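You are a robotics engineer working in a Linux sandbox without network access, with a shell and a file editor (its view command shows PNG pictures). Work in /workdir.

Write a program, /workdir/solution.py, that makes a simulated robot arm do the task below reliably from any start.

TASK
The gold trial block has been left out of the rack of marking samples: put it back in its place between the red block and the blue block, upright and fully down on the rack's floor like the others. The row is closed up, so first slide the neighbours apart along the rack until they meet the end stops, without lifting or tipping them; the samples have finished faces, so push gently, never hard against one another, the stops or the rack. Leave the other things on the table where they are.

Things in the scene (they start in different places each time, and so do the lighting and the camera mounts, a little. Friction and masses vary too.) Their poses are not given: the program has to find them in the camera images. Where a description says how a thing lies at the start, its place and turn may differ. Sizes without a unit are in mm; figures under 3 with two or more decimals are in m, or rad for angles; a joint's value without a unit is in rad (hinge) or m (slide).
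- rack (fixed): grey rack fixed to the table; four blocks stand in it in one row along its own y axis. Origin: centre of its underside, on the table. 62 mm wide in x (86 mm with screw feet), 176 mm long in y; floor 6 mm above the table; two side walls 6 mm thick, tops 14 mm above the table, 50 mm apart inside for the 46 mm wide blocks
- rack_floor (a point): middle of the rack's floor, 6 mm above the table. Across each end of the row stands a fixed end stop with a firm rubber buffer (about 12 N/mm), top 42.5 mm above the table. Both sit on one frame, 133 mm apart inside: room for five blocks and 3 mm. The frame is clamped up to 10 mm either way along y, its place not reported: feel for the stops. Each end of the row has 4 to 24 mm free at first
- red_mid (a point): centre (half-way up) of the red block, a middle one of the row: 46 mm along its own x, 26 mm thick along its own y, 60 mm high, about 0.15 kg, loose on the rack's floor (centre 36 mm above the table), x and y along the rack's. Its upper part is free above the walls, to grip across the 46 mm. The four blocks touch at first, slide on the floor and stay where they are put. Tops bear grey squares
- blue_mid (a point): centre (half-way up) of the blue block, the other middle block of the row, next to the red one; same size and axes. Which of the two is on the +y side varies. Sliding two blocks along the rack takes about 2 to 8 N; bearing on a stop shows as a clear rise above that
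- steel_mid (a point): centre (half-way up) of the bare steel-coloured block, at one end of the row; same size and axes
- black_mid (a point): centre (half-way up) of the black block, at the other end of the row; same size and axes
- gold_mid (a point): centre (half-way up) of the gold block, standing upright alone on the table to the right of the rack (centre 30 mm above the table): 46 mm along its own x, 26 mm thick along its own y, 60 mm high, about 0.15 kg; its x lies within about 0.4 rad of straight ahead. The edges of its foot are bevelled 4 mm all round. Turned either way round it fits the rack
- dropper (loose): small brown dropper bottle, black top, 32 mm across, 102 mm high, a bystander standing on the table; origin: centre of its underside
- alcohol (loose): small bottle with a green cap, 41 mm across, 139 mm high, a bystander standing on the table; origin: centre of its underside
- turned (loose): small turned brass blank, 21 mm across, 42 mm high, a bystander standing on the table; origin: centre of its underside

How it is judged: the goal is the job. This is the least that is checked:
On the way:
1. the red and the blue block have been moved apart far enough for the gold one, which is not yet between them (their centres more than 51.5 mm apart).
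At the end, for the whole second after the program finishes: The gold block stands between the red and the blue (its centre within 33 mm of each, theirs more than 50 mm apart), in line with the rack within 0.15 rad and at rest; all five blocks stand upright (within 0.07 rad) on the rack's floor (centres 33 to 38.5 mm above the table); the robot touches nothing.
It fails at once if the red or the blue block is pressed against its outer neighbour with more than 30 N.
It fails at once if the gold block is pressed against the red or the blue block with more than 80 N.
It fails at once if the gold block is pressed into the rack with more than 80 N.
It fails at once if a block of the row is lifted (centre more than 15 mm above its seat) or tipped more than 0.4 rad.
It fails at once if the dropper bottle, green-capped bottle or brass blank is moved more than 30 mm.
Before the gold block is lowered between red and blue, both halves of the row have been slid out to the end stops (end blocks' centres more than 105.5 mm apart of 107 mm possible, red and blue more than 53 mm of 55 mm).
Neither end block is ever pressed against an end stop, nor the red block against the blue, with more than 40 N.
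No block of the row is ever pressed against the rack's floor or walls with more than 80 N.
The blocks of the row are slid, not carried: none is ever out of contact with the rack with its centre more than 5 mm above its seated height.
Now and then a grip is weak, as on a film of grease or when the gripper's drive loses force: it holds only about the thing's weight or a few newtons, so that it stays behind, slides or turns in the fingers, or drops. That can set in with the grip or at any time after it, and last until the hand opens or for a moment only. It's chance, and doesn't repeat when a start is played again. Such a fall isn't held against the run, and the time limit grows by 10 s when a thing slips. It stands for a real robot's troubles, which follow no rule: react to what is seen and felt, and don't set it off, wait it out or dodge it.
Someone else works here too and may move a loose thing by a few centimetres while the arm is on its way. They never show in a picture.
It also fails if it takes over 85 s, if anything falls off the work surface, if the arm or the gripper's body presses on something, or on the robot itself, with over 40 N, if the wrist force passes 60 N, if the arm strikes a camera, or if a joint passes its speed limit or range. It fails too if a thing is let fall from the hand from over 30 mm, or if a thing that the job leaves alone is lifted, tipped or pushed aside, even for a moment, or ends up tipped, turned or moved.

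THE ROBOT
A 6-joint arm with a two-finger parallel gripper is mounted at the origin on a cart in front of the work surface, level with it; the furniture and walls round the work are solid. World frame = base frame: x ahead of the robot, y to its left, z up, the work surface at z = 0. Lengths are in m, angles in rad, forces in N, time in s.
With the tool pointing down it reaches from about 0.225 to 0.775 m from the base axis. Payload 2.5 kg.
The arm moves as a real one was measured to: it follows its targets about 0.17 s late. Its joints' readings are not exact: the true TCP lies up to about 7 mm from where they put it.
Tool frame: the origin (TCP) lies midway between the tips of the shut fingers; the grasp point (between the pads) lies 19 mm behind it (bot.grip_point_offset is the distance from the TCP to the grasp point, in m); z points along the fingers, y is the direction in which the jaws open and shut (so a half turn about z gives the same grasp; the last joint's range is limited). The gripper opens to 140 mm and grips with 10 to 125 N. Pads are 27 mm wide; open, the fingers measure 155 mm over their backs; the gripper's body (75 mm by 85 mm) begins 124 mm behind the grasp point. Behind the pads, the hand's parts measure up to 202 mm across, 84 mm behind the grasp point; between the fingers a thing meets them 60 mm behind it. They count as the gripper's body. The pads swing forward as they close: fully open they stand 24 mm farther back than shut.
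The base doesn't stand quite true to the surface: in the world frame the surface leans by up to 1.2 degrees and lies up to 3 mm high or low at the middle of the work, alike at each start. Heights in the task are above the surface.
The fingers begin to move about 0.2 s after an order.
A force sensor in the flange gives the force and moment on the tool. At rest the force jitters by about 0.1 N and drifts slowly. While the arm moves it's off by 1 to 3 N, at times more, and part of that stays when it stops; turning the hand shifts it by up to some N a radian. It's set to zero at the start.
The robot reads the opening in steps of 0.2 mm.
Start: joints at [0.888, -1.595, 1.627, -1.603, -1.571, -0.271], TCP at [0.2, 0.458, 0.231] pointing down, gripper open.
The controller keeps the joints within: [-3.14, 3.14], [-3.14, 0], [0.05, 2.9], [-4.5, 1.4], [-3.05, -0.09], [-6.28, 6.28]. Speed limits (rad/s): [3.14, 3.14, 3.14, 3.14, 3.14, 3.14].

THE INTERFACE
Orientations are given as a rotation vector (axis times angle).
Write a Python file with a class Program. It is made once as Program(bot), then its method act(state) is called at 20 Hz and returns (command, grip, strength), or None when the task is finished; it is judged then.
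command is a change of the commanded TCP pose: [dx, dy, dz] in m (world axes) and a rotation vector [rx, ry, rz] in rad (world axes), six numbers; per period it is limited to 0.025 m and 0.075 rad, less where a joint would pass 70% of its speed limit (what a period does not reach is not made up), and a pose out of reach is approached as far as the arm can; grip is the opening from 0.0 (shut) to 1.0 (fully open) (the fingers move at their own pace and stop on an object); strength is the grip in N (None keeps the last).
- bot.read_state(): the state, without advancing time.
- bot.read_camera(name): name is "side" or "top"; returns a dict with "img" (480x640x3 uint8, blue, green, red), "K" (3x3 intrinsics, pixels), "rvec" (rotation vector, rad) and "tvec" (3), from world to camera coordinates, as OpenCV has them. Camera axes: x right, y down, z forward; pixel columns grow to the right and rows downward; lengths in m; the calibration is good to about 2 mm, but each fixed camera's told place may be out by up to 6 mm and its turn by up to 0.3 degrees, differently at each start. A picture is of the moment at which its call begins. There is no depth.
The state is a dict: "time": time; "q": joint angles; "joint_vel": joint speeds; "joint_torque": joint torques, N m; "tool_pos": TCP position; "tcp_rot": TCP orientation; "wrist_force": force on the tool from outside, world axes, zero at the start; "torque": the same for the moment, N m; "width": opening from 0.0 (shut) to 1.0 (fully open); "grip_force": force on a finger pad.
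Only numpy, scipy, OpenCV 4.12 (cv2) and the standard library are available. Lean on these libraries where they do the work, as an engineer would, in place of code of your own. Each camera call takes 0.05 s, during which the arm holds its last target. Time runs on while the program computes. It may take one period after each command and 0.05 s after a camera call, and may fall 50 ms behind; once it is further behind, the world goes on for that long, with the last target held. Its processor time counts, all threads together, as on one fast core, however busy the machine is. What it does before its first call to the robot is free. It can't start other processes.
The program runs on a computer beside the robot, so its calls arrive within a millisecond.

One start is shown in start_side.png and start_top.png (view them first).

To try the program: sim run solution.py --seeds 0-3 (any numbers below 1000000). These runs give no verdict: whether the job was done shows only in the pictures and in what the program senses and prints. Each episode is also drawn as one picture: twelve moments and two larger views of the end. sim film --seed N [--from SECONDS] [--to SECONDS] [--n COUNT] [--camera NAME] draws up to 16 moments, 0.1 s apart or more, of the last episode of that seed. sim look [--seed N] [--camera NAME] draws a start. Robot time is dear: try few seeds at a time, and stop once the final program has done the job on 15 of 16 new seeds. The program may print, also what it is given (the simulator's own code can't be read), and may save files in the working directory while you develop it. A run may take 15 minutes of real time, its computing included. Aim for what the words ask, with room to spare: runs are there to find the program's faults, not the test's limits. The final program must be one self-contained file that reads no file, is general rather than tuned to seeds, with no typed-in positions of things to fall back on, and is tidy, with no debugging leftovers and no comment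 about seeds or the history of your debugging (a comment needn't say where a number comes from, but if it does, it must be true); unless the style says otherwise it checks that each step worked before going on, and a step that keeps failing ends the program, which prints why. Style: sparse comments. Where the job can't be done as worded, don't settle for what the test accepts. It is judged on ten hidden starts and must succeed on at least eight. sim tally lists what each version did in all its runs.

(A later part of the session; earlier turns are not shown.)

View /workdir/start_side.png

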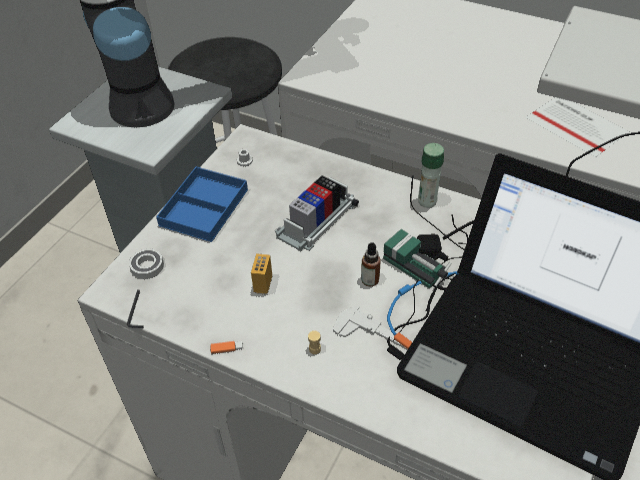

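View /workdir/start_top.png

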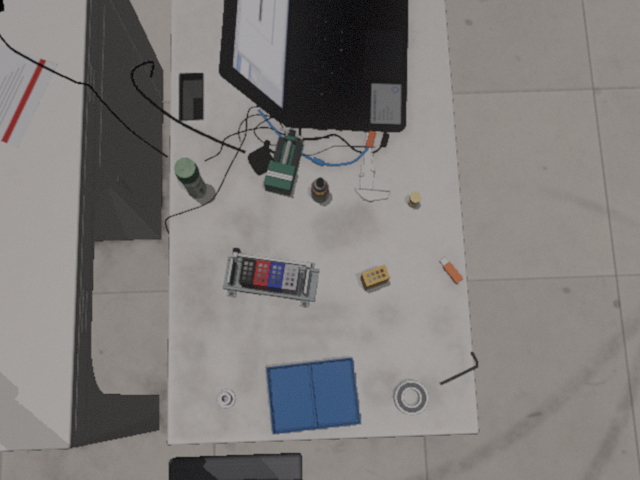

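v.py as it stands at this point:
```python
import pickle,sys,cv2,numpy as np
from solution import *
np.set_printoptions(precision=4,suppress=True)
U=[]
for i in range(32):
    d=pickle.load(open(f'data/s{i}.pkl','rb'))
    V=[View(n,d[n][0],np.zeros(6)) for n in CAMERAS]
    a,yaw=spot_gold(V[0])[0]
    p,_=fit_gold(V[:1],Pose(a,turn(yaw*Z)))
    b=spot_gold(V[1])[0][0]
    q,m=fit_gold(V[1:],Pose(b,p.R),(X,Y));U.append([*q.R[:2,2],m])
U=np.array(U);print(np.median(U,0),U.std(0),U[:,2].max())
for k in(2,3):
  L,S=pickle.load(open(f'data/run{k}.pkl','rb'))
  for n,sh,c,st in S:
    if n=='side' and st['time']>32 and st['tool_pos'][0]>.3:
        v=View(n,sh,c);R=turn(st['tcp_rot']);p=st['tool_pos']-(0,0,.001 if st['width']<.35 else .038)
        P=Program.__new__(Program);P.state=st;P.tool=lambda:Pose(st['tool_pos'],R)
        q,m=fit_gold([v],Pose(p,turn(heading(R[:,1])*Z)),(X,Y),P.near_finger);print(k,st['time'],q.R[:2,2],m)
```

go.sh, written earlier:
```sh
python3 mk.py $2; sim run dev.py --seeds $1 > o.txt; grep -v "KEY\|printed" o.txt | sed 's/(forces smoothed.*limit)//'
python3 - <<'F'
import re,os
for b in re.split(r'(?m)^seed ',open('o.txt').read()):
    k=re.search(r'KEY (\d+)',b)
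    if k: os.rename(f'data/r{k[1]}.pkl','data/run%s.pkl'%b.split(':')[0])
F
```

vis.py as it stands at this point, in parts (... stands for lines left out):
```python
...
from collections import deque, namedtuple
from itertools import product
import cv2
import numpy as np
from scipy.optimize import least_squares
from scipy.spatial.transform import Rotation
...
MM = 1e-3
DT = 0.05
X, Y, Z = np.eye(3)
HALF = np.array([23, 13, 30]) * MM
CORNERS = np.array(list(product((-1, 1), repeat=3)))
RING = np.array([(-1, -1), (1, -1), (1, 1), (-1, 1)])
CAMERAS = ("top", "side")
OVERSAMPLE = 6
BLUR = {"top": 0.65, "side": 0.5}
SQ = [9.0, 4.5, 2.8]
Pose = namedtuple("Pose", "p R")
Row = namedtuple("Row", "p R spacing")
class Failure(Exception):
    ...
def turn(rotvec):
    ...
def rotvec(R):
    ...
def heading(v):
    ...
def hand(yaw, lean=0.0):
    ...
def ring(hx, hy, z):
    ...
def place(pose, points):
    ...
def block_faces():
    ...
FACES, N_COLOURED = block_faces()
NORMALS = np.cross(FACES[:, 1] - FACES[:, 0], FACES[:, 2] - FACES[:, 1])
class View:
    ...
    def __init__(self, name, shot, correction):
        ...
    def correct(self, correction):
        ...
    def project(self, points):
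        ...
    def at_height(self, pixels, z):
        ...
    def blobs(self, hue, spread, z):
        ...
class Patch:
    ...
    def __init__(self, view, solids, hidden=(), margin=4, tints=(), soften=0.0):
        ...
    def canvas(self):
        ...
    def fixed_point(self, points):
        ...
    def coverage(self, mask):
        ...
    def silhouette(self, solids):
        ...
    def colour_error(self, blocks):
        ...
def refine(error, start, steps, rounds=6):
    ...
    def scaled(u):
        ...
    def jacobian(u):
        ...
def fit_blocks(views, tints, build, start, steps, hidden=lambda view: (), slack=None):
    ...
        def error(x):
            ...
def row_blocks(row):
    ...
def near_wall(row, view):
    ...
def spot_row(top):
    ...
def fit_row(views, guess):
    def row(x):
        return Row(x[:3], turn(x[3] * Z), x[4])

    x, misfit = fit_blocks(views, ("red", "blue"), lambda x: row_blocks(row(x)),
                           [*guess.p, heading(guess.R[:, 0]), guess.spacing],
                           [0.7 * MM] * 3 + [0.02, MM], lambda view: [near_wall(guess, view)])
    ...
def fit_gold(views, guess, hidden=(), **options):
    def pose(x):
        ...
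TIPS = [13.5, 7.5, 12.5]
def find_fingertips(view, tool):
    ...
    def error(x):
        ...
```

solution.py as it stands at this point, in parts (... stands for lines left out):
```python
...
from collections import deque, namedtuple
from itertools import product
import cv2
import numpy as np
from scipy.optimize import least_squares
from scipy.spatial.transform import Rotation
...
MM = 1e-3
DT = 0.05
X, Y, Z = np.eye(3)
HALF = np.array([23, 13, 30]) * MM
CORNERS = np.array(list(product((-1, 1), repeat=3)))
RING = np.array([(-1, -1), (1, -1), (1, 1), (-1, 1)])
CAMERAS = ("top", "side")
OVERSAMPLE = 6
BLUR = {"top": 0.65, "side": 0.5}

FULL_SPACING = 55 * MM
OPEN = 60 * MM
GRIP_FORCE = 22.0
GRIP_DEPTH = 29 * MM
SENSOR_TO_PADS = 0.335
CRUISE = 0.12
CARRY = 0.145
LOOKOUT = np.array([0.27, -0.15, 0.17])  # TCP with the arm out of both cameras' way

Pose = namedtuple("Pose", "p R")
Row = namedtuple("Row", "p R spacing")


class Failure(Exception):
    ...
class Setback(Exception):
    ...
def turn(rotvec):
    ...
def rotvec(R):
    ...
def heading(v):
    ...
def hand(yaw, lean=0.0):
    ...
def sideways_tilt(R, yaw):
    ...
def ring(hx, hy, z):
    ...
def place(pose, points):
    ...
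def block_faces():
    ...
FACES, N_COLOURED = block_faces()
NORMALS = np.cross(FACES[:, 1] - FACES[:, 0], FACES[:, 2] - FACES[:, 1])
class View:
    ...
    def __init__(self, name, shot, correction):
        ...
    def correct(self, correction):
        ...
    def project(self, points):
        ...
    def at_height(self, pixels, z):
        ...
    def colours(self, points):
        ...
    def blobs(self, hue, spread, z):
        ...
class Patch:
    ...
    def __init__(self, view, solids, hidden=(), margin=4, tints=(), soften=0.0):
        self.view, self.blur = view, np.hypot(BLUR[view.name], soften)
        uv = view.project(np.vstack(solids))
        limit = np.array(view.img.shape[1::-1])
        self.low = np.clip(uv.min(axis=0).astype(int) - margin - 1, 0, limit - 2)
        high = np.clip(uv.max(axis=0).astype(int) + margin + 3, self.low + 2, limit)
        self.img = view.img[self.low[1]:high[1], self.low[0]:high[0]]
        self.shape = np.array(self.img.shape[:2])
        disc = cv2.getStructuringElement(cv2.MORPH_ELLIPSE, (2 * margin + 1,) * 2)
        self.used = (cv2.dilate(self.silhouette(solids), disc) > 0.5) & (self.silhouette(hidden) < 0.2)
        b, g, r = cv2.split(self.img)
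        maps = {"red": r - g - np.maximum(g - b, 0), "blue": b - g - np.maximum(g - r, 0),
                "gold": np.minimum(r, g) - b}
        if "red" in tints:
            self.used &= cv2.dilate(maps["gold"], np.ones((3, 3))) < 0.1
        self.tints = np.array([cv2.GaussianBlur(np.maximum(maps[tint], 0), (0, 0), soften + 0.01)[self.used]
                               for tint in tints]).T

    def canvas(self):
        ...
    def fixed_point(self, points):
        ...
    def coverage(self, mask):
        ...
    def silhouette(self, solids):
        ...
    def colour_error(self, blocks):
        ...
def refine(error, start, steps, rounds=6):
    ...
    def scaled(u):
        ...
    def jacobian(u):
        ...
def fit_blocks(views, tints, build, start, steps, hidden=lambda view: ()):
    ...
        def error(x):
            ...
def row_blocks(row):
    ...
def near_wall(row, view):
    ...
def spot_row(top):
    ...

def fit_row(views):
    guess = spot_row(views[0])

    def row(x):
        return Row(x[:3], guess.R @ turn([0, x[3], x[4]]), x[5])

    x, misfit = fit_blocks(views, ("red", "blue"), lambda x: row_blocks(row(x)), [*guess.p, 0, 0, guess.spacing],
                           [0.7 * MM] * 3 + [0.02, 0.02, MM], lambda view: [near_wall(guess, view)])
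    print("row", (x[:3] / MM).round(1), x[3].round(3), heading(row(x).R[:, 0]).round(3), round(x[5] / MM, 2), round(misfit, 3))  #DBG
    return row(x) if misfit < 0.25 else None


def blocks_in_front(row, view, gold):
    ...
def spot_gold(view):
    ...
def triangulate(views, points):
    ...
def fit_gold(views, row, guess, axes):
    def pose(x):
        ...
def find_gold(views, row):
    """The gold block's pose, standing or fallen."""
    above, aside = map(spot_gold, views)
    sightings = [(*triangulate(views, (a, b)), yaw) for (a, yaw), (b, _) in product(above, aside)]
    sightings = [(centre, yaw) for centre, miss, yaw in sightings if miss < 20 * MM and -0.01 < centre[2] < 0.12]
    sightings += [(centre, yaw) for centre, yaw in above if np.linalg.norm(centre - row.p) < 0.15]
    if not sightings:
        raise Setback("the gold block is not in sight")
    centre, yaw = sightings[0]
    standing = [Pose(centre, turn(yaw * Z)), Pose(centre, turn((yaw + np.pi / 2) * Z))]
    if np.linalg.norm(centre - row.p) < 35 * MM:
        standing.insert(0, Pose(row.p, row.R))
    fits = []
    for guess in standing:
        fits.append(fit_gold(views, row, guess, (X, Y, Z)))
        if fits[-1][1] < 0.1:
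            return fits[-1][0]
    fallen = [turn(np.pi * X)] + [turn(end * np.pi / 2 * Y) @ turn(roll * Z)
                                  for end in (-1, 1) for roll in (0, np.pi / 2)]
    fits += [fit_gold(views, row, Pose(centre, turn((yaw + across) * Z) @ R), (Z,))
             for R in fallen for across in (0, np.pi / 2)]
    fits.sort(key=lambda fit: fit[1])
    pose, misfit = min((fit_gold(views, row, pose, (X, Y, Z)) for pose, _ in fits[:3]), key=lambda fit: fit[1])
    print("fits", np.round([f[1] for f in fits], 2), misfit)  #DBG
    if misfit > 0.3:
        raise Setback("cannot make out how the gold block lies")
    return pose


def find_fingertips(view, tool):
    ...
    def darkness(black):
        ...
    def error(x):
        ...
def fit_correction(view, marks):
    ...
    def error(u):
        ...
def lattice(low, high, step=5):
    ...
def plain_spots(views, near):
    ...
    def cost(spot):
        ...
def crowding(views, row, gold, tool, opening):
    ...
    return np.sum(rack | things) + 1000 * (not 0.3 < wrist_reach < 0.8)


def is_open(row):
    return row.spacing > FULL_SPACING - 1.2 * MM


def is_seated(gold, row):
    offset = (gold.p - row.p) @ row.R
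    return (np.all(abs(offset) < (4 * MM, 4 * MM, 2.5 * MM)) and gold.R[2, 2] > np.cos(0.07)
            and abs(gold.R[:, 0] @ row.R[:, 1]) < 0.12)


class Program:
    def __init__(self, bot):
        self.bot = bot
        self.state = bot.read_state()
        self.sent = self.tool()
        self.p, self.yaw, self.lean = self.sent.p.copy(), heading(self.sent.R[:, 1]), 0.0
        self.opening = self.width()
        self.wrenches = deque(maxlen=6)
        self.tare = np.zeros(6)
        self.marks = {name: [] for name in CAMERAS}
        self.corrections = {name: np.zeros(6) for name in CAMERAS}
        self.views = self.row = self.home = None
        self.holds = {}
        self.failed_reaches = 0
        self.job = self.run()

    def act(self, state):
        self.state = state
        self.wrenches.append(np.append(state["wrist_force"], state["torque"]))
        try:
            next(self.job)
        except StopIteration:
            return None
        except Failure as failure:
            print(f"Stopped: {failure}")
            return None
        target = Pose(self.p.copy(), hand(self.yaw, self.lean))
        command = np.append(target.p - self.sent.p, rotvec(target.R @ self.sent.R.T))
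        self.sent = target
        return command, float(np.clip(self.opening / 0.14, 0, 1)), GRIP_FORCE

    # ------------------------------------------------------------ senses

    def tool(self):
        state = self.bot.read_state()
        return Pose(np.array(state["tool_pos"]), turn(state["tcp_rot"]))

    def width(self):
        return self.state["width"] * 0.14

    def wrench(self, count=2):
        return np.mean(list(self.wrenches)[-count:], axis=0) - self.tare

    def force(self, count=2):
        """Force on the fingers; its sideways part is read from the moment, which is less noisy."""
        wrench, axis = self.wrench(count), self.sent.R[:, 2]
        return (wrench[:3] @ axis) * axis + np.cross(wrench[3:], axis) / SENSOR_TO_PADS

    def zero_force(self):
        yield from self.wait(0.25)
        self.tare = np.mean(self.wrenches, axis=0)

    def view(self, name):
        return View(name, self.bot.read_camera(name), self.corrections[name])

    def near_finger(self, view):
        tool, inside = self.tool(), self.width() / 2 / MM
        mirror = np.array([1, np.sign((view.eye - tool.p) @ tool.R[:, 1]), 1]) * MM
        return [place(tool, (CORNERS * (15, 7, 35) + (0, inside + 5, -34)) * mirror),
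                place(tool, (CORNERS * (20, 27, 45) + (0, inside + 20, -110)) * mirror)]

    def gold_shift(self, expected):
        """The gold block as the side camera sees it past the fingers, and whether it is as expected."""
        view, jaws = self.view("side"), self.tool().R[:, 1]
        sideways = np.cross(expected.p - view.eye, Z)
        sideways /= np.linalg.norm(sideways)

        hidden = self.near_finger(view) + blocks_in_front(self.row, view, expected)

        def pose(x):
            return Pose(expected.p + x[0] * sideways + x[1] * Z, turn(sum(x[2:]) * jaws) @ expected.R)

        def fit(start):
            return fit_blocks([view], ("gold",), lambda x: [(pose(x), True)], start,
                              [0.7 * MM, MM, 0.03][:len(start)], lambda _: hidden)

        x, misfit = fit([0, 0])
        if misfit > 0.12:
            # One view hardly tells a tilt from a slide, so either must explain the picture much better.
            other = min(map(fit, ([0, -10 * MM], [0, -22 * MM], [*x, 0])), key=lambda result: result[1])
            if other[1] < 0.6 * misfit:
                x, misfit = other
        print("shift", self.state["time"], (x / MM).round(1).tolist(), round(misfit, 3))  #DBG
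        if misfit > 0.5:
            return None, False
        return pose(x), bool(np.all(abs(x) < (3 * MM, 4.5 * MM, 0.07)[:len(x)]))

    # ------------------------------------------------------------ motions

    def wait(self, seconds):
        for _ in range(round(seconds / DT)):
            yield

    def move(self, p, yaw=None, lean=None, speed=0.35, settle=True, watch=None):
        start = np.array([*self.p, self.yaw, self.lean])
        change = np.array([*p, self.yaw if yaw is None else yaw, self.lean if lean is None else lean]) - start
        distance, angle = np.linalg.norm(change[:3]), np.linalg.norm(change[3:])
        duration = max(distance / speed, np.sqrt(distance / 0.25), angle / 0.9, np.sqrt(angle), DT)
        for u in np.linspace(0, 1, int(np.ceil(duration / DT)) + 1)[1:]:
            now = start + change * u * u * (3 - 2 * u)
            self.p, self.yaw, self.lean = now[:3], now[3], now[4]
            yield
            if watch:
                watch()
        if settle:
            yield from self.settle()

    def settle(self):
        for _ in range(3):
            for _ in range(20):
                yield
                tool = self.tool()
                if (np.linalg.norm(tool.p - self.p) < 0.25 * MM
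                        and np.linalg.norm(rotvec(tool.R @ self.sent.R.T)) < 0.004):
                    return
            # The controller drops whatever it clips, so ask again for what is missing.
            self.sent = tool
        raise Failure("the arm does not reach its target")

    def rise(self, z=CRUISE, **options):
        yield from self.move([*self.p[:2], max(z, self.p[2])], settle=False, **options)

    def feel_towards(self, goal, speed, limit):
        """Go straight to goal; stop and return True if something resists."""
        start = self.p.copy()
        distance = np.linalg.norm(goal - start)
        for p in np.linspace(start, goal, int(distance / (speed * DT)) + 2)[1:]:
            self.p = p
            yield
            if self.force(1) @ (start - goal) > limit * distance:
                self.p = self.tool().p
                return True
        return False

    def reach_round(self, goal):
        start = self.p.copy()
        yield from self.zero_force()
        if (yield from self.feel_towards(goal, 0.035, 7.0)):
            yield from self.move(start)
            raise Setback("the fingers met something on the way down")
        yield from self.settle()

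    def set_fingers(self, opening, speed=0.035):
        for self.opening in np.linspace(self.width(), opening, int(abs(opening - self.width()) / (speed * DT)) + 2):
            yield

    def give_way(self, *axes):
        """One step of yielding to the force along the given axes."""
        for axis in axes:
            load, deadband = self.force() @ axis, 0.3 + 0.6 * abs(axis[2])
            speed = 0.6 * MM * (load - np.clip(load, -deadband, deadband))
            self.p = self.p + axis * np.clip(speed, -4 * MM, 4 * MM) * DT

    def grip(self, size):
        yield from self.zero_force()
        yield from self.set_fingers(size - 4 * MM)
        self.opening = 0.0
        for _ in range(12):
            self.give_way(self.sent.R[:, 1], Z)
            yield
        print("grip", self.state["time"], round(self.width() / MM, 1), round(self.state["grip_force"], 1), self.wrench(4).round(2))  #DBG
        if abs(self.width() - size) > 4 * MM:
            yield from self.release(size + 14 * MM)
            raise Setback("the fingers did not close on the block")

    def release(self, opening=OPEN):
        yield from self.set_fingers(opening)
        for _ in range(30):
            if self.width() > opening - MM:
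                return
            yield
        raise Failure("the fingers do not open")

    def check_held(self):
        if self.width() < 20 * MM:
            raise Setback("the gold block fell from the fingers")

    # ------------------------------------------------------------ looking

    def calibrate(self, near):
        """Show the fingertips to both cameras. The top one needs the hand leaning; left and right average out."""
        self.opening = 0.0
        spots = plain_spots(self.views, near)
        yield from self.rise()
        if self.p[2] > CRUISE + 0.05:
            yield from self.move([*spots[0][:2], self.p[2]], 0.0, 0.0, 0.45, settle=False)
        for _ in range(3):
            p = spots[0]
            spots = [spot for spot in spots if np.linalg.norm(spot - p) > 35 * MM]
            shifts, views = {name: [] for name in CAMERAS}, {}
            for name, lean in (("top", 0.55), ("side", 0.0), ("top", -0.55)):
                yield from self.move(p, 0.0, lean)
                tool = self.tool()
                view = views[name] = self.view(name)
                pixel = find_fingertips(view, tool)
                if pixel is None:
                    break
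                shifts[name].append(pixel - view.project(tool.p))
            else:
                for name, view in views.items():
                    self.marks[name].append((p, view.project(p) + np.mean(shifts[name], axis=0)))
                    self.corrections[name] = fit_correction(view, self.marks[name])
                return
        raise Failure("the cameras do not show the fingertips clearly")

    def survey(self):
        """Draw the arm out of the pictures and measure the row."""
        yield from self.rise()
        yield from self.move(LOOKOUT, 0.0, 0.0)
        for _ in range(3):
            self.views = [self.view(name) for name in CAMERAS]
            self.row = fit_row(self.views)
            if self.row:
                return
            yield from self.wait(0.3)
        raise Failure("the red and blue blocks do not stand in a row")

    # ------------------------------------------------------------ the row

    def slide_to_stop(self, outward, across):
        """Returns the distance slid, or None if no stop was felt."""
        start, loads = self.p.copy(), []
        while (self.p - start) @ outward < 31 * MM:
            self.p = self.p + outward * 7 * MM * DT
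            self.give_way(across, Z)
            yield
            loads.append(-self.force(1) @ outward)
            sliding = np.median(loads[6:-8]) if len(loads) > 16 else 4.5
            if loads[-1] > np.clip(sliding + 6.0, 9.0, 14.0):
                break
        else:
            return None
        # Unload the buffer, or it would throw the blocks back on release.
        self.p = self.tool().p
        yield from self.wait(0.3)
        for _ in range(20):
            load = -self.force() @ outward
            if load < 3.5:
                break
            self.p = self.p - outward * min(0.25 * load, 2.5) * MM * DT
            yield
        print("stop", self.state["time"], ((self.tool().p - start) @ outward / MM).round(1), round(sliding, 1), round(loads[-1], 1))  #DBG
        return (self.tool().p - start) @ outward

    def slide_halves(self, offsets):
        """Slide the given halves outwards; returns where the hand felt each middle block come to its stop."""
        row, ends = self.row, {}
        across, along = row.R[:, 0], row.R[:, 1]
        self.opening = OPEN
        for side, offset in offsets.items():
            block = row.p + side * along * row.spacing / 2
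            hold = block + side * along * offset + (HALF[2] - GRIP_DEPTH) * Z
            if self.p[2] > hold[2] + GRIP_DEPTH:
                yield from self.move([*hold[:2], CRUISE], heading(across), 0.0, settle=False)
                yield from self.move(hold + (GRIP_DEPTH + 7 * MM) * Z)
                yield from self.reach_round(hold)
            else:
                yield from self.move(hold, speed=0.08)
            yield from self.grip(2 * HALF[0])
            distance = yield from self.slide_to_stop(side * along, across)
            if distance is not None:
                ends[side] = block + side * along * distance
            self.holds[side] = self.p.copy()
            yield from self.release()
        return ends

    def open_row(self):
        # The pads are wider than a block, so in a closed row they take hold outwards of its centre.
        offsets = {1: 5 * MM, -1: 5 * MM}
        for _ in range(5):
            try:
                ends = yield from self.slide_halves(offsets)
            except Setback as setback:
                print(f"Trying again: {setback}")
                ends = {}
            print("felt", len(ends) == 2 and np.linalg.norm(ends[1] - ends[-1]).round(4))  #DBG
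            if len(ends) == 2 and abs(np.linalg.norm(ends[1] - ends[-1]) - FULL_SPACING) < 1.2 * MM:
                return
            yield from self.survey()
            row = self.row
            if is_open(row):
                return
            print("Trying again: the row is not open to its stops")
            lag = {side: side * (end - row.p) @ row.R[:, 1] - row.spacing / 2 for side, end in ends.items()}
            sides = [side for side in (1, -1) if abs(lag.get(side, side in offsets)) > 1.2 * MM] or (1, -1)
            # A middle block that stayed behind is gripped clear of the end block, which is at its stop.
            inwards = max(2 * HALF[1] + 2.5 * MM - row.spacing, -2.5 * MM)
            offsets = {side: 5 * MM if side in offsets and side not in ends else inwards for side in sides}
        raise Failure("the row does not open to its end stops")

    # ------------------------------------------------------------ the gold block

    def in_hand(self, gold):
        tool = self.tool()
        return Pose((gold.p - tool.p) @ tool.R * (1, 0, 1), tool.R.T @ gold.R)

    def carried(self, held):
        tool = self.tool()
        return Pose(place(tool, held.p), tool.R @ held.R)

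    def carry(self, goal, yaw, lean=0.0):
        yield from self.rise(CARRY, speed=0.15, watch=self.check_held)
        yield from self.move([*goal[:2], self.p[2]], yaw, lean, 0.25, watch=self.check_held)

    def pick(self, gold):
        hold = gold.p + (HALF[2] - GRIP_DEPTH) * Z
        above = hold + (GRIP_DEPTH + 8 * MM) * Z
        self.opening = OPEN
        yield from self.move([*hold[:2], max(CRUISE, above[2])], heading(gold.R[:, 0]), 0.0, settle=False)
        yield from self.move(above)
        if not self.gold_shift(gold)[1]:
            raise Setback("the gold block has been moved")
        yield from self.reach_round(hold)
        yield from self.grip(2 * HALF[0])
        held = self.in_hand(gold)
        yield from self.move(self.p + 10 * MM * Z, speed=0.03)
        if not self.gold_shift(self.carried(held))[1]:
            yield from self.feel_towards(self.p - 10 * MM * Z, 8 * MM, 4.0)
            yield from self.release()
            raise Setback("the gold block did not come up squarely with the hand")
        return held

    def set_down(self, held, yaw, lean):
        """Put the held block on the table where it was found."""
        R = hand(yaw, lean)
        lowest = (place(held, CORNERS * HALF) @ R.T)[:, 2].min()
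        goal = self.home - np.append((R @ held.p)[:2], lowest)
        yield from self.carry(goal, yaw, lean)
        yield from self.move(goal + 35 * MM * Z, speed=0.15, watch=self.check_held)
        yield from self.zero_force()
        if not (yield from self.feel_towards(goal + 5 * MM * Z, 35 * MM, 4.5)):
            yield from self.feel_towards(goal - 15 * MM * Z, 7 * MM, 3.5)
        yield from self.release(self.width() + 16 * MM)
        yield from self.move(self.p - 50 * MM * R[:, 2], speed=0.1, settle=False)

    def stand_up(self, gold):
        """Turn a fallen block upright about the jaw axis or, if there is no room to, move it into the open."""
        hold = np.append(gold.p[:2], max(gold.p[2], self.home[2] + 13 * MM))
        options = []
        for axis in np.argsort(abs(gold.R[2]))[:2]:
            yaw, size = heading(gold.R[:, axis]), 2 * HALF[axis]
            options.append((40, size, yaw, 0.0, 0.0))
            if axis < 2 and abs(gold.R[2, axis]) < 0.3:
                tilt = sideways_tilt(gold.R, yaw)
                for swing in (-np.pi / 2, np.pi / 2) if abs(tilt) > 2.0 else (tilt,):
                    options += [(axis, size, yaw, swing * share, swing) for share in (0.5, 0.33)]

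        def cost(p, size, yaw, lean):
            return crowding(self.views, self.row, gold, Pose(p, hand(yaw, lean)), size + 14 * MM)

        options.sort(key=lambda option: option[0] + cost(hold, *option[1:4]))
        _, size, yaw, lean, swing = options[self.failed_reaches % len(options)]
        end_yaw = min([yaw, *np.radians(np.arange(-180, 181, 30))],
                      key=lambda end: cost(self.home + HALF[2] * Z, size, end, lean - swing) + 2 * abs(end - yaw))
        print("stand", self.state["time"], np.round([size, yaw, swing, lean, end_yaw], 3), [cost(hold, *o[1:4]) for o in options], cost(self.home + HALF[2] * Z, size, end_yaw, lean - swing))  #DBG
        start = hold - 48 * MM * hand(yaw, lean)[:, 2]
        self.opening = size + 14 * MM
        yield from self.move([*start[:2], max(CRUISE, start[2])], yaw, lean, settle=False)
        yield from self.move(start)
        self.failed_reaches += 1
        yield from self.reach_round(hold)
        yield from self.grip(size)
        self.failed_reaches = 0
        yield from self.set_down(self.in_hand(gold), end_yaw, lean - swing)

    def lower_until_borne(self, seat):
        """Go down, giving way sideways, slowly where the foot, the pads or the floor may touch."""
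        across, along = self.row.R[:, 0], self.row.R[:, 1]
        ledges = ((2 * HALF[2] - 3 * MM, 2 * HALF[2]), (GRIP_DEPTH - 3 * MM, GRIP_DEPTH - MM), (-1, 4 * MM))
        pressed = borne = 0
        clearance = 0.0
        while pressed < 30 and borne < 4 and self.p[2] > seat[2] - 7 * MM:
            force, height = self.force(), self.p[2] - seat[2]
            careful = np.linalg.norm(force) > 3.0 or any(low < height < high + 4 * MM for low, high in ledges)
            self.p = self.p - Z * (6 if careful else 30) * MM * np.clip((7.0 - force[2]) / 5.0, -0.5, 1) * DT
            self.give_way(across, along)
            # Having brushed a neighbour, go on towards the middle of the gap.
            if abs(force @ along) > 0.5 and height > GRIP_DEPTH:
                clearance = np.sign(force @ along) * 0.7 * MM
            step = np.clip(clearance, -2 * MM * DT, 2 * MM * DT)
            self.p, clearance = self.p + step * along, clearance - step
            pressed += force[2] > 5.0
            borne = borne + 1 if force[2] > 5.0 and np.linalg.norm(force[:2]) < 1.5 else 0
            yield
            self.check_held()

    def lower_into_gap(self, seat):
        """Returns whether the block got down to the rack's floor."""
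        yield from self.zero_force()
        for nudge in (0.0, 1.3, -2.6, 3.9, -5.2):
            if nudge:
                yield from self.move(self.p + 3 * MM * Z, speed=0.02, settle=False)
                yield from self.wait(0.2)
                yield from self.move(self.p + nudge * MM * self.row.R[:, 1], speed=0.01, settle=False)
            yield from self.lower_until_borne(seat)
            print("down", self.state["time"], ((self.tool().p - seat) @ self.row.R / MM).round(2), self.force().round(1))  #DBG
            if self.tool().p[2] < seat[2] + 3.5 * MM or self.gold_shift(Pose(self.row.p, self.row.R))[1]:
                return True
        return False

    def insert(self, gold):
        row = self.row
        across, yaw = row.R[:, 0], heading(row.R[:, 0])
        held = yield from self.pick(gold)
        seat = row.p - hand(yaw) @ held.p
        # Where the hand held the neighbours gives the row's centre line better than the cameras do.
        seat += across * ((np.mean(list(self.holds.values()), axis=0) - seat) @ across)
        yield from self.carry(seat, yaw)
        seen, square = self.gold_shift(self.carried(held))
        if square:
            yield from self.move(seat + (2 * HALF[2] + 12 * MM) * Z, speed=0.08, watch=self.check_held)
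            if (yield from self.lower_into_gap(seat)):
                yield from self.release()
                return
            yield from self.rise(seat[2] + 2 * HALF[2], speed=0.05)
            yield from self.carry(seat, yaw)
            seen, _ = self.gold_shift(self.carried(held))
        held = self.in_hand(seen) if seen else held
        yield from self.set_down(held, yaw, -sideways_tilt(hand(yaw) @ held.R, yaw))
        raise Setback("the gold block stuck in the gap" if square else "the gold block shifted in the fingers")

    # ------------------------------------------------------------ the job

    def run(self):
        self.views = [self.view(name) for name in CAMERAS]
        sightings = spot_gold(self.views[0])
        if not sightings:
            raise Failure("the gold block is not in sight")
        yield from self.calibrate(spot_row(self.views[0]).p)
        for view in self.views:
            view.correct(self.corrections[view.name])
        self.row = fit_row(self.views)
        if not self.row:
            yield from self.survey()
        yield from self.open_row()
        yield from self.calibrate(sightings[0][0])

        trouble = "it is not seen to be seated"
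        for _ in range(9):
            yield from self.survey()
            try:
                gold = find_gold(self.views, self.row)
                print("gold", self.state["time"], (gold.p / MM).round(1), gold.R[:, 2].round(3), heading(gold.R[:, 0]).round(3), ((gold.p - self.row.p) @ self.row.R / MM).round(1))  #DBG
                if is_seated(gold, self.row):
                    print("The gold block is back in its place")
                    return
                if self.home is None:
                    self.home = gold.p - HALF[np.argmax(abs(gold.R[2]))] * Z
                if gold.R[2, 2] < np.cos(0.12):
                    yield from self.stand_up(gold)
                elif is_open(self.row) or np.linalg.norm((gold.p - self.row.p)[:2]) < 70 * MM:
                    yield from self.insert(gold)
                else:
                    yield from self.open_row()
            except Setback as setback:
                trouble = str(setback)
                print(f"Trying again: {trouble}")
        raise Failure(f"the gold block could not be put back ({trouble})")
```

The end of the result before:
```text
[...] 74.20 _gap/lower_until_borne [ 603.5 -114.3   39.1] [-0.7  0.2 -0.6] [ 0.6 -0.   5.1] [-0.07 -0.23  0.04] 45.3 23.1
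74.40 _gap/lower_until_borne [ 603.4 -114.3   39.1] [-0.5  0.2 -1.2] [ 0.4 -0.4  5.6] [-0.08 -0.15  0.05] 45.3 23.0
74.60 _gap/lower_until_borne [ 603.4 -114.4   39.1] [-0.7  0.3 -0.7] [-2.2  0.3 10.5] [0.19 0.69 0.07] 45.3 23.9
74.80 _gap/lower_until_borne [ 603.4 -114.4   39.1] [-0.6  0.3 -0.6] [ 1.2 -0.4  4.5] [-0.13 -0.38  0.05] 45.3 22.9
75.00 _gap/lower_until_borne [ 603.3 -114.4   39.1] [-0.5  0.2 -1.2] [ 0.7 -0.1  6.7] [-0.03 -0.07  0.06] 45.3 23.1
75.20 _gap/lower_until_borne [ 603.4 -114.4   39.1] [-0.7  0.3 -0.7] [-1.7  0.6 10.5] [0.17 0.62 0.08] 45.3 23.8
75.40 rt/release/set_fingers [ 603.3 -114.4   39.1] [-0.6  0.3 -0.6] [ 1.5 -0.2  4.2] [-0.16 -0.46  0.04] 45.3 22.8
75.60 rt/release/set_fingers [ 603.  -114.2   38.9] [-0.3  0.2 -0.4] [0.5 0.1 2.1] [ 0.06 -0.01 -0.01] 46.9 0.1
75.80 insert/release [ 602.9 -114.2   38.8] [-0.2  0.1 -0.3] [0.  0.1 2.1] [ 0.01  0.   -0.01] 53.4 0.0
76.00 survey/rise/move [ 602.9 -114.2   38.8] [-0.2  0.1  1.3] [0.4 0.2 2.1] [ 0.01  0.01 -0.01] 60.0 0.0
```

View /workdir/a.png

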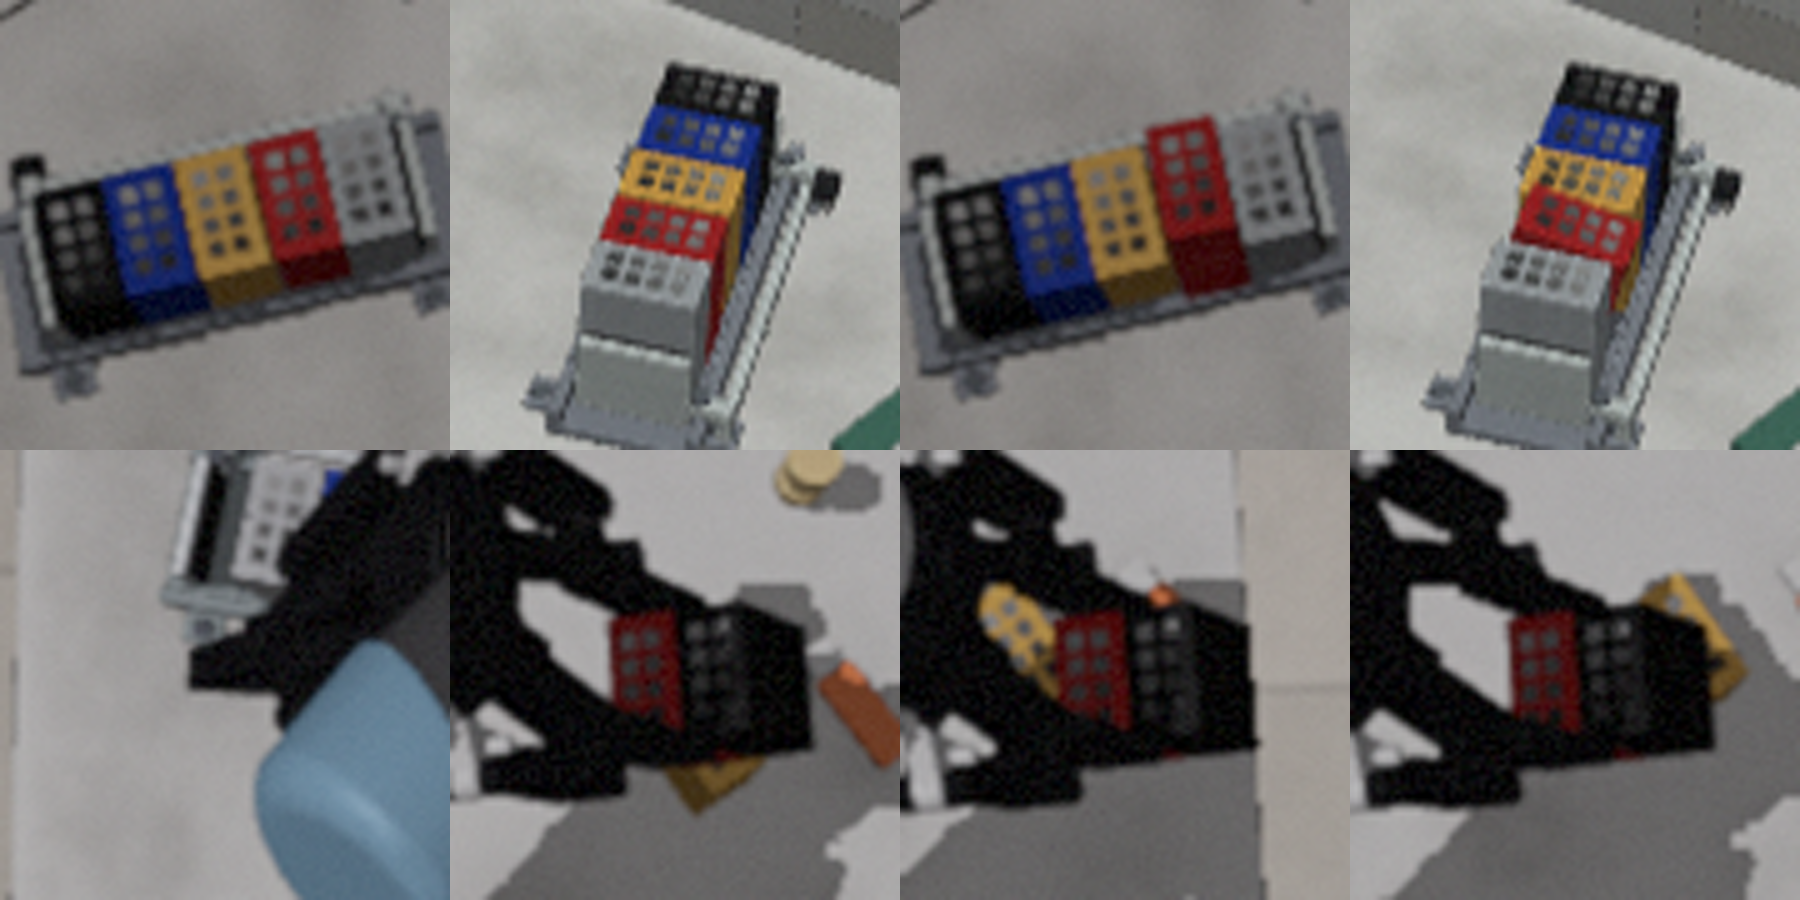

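```bash
cd /workdir; cat > ed.py <<'E'
s=open('solution.py').read()
def cut(a,b,new):
    global s
    i=s.index(a);j=s.index(b,i) if b else len(s);s=s[:i]+new+s[j:]
def rep(a,b):
    global s
    assert a in s,a
    s=s.replace(a,b)
def save(): open('solution.py','w').write(s)
E
cp data/run1.pkl data/tipped1.pkl
python3 - <<'E'
from ed import *
rep('''        self.opening = 0.0
        spots = plain_spots(self.views, near)
        yield from self.rise()
''','''        spots = plain_spots(self.views, near)
        yield from self.rise()
        yield from self.wait(0.1)
        self.opening = 0.0
''')
rep("self.p[2]], 0.0, 0.0, 0.45, settle=False)","self.p[2]], 0.0, SHOW_LEAN, settle=False)")
rep('(("top", 0.55), ("side", 0.0), ("top", -0.55))','(("top", SHOW_LEAN), ("side", 0.0), ("top", -SHOW_LEAN))')
rep("CRUISE = 0.12\n","SHOW_LEAN = 0.55\nCRUISE = 0.12\n")
rep("speed=0.35,","speed=0.32,")
cut("        target = Pose(self.p.copy()","        return command,",'''        shift, spin = self.p - self.sent.p, rotvec(hand(self.yaw, self.lean) @ self.sent.R.T)
        command = np.append(shift, spin) / max(1, np.linalg.norm(shift) / 0.0245, np.linalg.norm(spin) / 0.073)
        self.sent = Pose(self.sent.p + command[:3], turn(command[3:]) @ self.sent.R)
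''')
rep("guess.R @ turn([0, x[3], x[4]]), x[5])","guess.R @ turn(x[3] * Z), x[4])")
rep("[*guess.p, 0, 0, guess.spacing]","[*guess.p, 0, guess.spacing]");rep("[0.02, 0.02, MM]","[0.02, MM]")
rep("x[3].round(3), heading(row(x).R[:, 0]).round(3), round(x[5]","heading(row(x).R[:, 0]).round(3), round(x[4]")
rep("if misfit < 0.25 else","if misfit < 0.3 else")
cut("    standing = [Pose(centre",'        if fits[-1][1] < 0.1','''    standing = [(Pose(centre, turn((yaw + across) * Z)), (X, Y, Z)) for across in (0, np.pi / 2)]
    if np.linalg.norm(centre - row.p) < 45 * MM:
        standing[:0] = [(Pose(row.p + up * MM * Z, row.R), row.R.T[1:]) for up in (0, 15, 30)]
    fits = []
    for guess, axes in standing:
        fits.append(fit_gold(views, row, guess, axes))
''')
cut("    pose, misfit = min((fit_gold",'    print("fits"','''    askew = [fit_gold(views, row, pose, (X, Y, Z)) for pose, _ in fits[:3]]
    pose, misfit = min(fits[:1] + [(pose, misfit + 0.02) for pose, misfit in askew], key=lambda fit: fit[1])
''')
cut("def is_seated(","class Program",'''def is_in_gap(gold, row):
    offset = (gold.p - row.p) @ row.R
    return (np.all(abs(offset) < np.array([5, 6, 45]) * MM) and gold.R[2, 2] > np.cos(0.2)
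            and abs(gold.R[:, 0] @ row.R[:, 1]) < 0.12)


def unseated_blocks(views, row, gold):
    """Those of the three middle blocks that stand higher than the others or lean."""
    (left, _), end, (right, _), other_end = row_blocks(row)

    def middle(x):
        return [Pose(values[:3], row.R @ turn(values[3] * Y)) for values in x.reshape(3, 4)]

    x, _ = fit_blocks(views, ("red", "blue", "gold"), lambda x: [end, other_end] + [(b, True) for b in middle(x)],
                      np.ravel([[*block.p, 0] for block in (left, gold, right)]),
                      [0.7 * MM, 0.7 * MM, 0.7 * MM, 0.03] * 3, lambda view: [near_wall(row, view)])
    heights, tilts = x[2::4], x[3::4]
    print("seat", ((x.reshape(3, 4)[:, :3] - row.p) @ row.R / MM).round(1).tolist(), tilts.round(3), round(_, 3))  #DBG
    return [block for block, height, tilt in zip(middle(x), heights, tilts)
            if height > heights.min() + 2 * MM or abs(tilt - np.median(tilts)) > 0.06]


''')
rep('''        if "red" in tints:''','''        if tints and "gold" not in tints:''')
cut("                if is_seated(gold","                    yield from self.stand_up",'''                if self.home is None:
                    self.home = gold.p - HALF[np.argmax(abs(gold.R[2]))] * Z
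                if is_in_gap(gold, self.row):
                    unseated = unseated_blocks(self.views, self.row, gold)
                    if not unseated:
                        print("The gold block is back in its place")
                        return
                    yield from self.press_down(max(unseated, key=lambda block: block.p[2]))
                elif gold.R[2, 2] < np.cos(0.12):
''')
rep('''    # ------------------------------------------------------------ the job''','''    def press_down(self, block):
        """Press lightly on the high side of a block's top with the shut fingertips."""
        self.presses += 1
        if self.presses > 2:
            raise Failure("a block does not go down to the rack's floor")
        print("Pressing down a block that stands proud")
        top = place(block, np.array([np.clip(150 * block.R[2, 0], -12, 12), 0, 30]) * MM)
        self.opening = 0.0
        yield from self.move([*top[:2], CARRY], heading(block.R[:, 0]), 0.0, settle=False)
        yield from self.move(top + 6 * MM * Z)
        yield from self.zero_force()
        yield from self.feel_towards(np.append(top[:2], self.row.p[2] + HALF[2] - 5 * MM), 6 * MM, 8.0)

    # ------------------------------------------------------------ the job''')
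rep("self.failed_reaches = 0\n        self.job","self.failed_reaches = self.presses = 0\n        self.job")
cut("        ledges = (","            self.give_way(across, along)",'''        ledges = ((2 * HALF[2] - 5 * MM, 2 * HALF[2]), (GRIP_DEPTH - 3 * MM, GRIP_DEPTH - MM), (-1, 4 * MM))
        pressed, clearance = 0, 0.0
        while pressed < 25 and self.p[2] > seat[2] - 7 * MM:
            force, height = self.force(), self.p[2] - seat[2]
            if force[2] > 6.0 and self.tool().p[2] < seat[2] + 2 * MM:
                break
            if force[2] > 3.0:
                speed = max(0.6 * (8.0 - force[2]), -4)
            else:
                speed = 6 if any(low < height < high + 3 * MM for low, high in ledges) else 28
            if force[2] > 12.0:
                self.p = np.append(self.p[:2], self.tool().p[2])
            self.p = self.p - speed * MM * DT * Z
''')
rep("* 0.7 * MM\n            step","* 0.5 * MM\n            step")
cut("            pressed += force[2] > 5.0","            yield\n","            pressed += force[2] > 6.0\n")
rep("        self.opening = OPEN\n        for side, offset","        self.opening = OPEN\n        for side, offset")
save()
E
cat > v.py <<'E'
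import pickle,time
from solution import *
L,S=pickle.load(open('data/tipped1.pkl','rb'))
S=[View(n,sh,c) for n,sh,c,st in S if st['time']>50 and st['tool_pos'][0]<.3]
for V in(S[:2],S[2:]):
    t=time.process_time();r=fit_row(V);g=find_gold(V,r);print(is_in_gap(g,r),len(unseated_blocks(V,r,g)),time.process_time()-t)
E
python3 v.py; bash go.sh 0-3 | grep -v tips
```

```text
row [ 601.1 -113.3   37.7] 0.226 54.62 0.056
seat [[-0.1, -27.5, 0.4], [-0.0, 0.2, -0.4], [0.4, 27.4, -0.5]] [ 0.001 -0.    -0.006] 0.057
True 0 2.206607699
row [ 604.1 -112.4   37.8] 0.308 54.6 0.199
fits [0.18 0.29 0.3  0.32 0.41 0.41 0.42 0.42 0.42 0.43 0.43 0.46 0.53 0.55
 0.65] 0.1680499586151319
seat [[-6.0, -27.4, 3.4], [-2.8, 0.9, -0.4], [-1.8, 27.5, -0.4]] [0.223 0.006 0.038] 0.142
True 1 5.444577499999999
seed 0: ran (61.93 s, 1.18 s of it while the program computed)
  peaks : {'wrist_N': 12.26, 'joint_speed': 0.5}
    row [ 628.1 -140.4   37.8] -0.003 26.55 0.047
    grip 10.4667 45.5 21.6 [ 0.55 -0.19  0.29 -0.05 -0.32 -0.  ]
    stop 14.4667 20.1 0.8 9.9
    grip 17.6667 45.7 8.5 [ 1.59  0.07 -0.    0.05 -0.73  0.02]
    stop 22.2167 23.2 0.6 9.9
    felt 0.0699
    row [ 626.9 -130.9   37.9] 0.009 46.71 0.062
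    Trying again: the row is not open to its stops
    grip 30.4333 45.5 22.2 [ 0.58 -0.93  1.86 -0.35 -0.27 -0.01]
    stop 32.8333 9.4 0.9 10.4
    felt False
    row [ 626.6 -134.9   38. ] -0.007 54.5 0.053
    row [ 626.8 -134.9   38.1] -0.007 54.66 0.062
    gold 42.1917 [ 600.6 -377.1   32.2] [-0.018 -0.006  1.   ] 0.016 [ -24.4 -242.4   -5.9]
    shift 44.5333 [0.1, 0.1] 0.078
    grip 47.6833 45.3 21.8 [ 0.34 -0.2   0.82 -0.05 -0.18 -0.  ]
    shift 48.5333 [-0.1, 0.8] 0.068
    shift 50.6833 [-0.3, -2.4] 0.068
    down 56.8333 [ 0.06 -0.03  0.76] [-1.6  0.5  6.7]
    row [ 626.9 -134.8   38.2] -0.009 54.59 0.064
    gold 59.7833 [ 627.3 -136.1   38.1] [-0.01  0.    1.  ] -0.016 [ 0.4 -1.3 -0.1]
    seat [[-0.1, -27.6, 0.3], [0.1, -1.0, 0.2], [0.2, 27.2, -0.1]] [-0.     0.    -0.004] 0.065
    The gold block is back in its place
seed 1: ran (70.88 s, 1.23 s of it while the program computed)
  peaks : {'wrist_N': 12.85, 'joint_speed': 0.48}
    row [ 601.7 -111.6   37.2] 0.226 26.49 0.048
    grip 10.325 45.5 21.7 [ 0.59 -0.18  0.   -0.03 -0.3  -0.01]
    stop 13.325 12.9 0.7 10.0
    grip 16.475 45.8 6.1 [ 1.58  0.2  -0.41  0.19 -0.67  0.  ]
    felt False
    row [ 599.3 -106.2   35.7] 0.236 40.3 0.224
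    Trying again: the row is not open to its stops
    grip 29.1 45.5 21.8 [ 0.72 -0.09  1.53 -0.04 -0.32 -0.02]
    stop 31.75 10.6 0.7 9.1
    felt False
    row [ 600.3 -110.5   37. ] 0.212 48.72 0.082
    Trying again: the row is not open to its stops
    grip 39.8917 45.5 22.0 [ 0.53  1.81  2.18  0.5  -0.4   0.03]
    stop 41.4417 5.4 0.8 9.5
    felt False
    row [ 600.5 -113.4   37.2] 0.217 54.39 0.056
    row [ 600.7 -113.4   37.6] 0.22 54.56 0.059
    gold 50.65 [ 576.  -329.3   31.8] [-0.019  0.009  1.   ] -1.222 [ -71.2 -205.3   -5.8]
    shift 53.1667 [-0.3, 0.7] 0.092
    grip 56.3167 45.1 22.1 [ 0.21  0.19  0.66 -0.14 -0.15  0.01]
    shift 57.1167 [-0.1, 2.2] 0.241
    shift 59.875 [0.0, -1.2] 0.06
    down 65.975 [ 0.23 -1.16  1.18] [-1.9  1.   8.1]
    row [ 600.8 -113.3   37.7] 0.222 54.66 0.062
    gold 68.875 [ 601.2 -113.1   37.3] [-0.009 -0.002  1.   ] 0.23 [ 0.4  0.2 -0.4]
    seat [[0.1, -27.5, 0.2], [0.2, 0.4, -0.5], [0.3, 27.4, -0.5]] [-0.005  0.001 -0.005] 0.06
    The gold block is back in its place
seed 2: ran (52.33 s, 0.88 s of it while the program computed)
  peaks : {'wrist_N': 13.46, 'joint_speed': 0.54}; upsets: ['gold was moved 19 mm at 25.7 s']
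    row [ 517.3 -100.5   36.1] -0.198 26.49 0.062
    grip 10.225 45.5 21.7 [ 0.59 -0.01 -0.64 -0.1  -0.29 -0.01]
    stop 13.925 19.1 0.9 9.6
    grip 17.125 45.1 23.7 [ 1.43 -0.58 -1.6  -0.14 -0.53 -0.01]
    felt False
    row [517.1 -95.6  36.1] -0.196 54.2 0.067
    row [517.1 -95.7  36. ] -0.199 54.27 0.055
    gold 30.675 [ 546.4 -435.3   30.8] [-0.025  0.003  1.   ] 0.57 [  95.7 -327.1   -5.2]
    shift 33.125 [-0.2, 0.0] 0.054
    grip 36.275 45.3 22.1 [ 0.01 -0.34  0.52 -0.15 -0.03  0.  ]
    shift 37.075 [0.4, -0.1] 0.059
    shift 39.575 [-0.6, -1.3] 0.061
    down 47.675 [0.1  0.68 3.54] [0.1 0.1 6.7]
    shift 47.675 [0.5, 0.1] 0.118
    row [517.1 -95.9  36.1] -0.2 54.49 0.054
    gold 50.475 [517.1 -96.2  36. ] [-0.02   0.004  1.   ] -0.214 [ 0.  -0.3 -0.1]
    seat [[0.3, -27.0, -0.1], [-0.0, -0.1, 0.1], [0.3, 27.1, 0.2]] [-0.011 -0.017 -0.012] 0.042
    The gold block is back in its place
seed 3: ran (45.75 s, 0.8 s of it while the program computed)
  peaks : {'wrist_N': 13.07, 'joint_speed': 0.5}; upsets: ['gold was moved 25 mm at 2.5 s']
    row [ 538.6 -215.6   36.6] 0.044 26.35 0.065
    grip 10.6917 45.3 21.7 [ 0.65 -0.17  0.   -0.1  -0.3  -0.01]
    stop 13.6417 13.1 0.8 9.3
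    grip 16.7917 45.3 21.7 [ 0.59 -0.02  0.01 -0.04 -0.32 -0.01]
    stop 19.8917 15.9 0.9 9.6
    felt 0.0553
    row [ 538.1 -217.    36.3] 0.041 54.72 0.051
    gold 26.5917 [ 436.2 -339.7   28. ] [-0.015  0.002  1.   ] -0.079 [-107.  -118.4   -8.3]
    shift 28.7417 [0.0, 0.1] 0.062
    grip 31.8917 45.3 21.7 [ 0.39 -0.   -0.03 -0.1  -0.18 -0.01]
    shift 32.5917 [-0.2, 0.8] 0.069
    shift 34.6917 [-0.2, -0.6] 0.057
    down 40.9917 [ 0.14 -0.11 -0.05] [-1.8  1.   8.3]
    row [ 538.2 -216.9   36.4] 0.042 54.76 0.064
    gold 43.7917 [ 538.9 -217.7   36.4] [-0.017 -0.001  1.   ] 0.034 [ 0.7 -0.8 -0.1]
    seat [[0.3, -27.4, 0.2], [0.4, -0.8, 0.3], [0.4, 27.3, 0.0]] [-0.007 -0.008 -0.015] 0.055
    The gold block is back in its place
seed 0 drawn, picture: /workdir/pics/film_54_0.png
seed 1 drawn, picture: /workdir/pics/film_54_1.png
seed 2 drawn, picture: /workdir/pics/film_54_2.png
seed 3 drawn, picture: /workdir/pics/film_54_3.png
4 run
```

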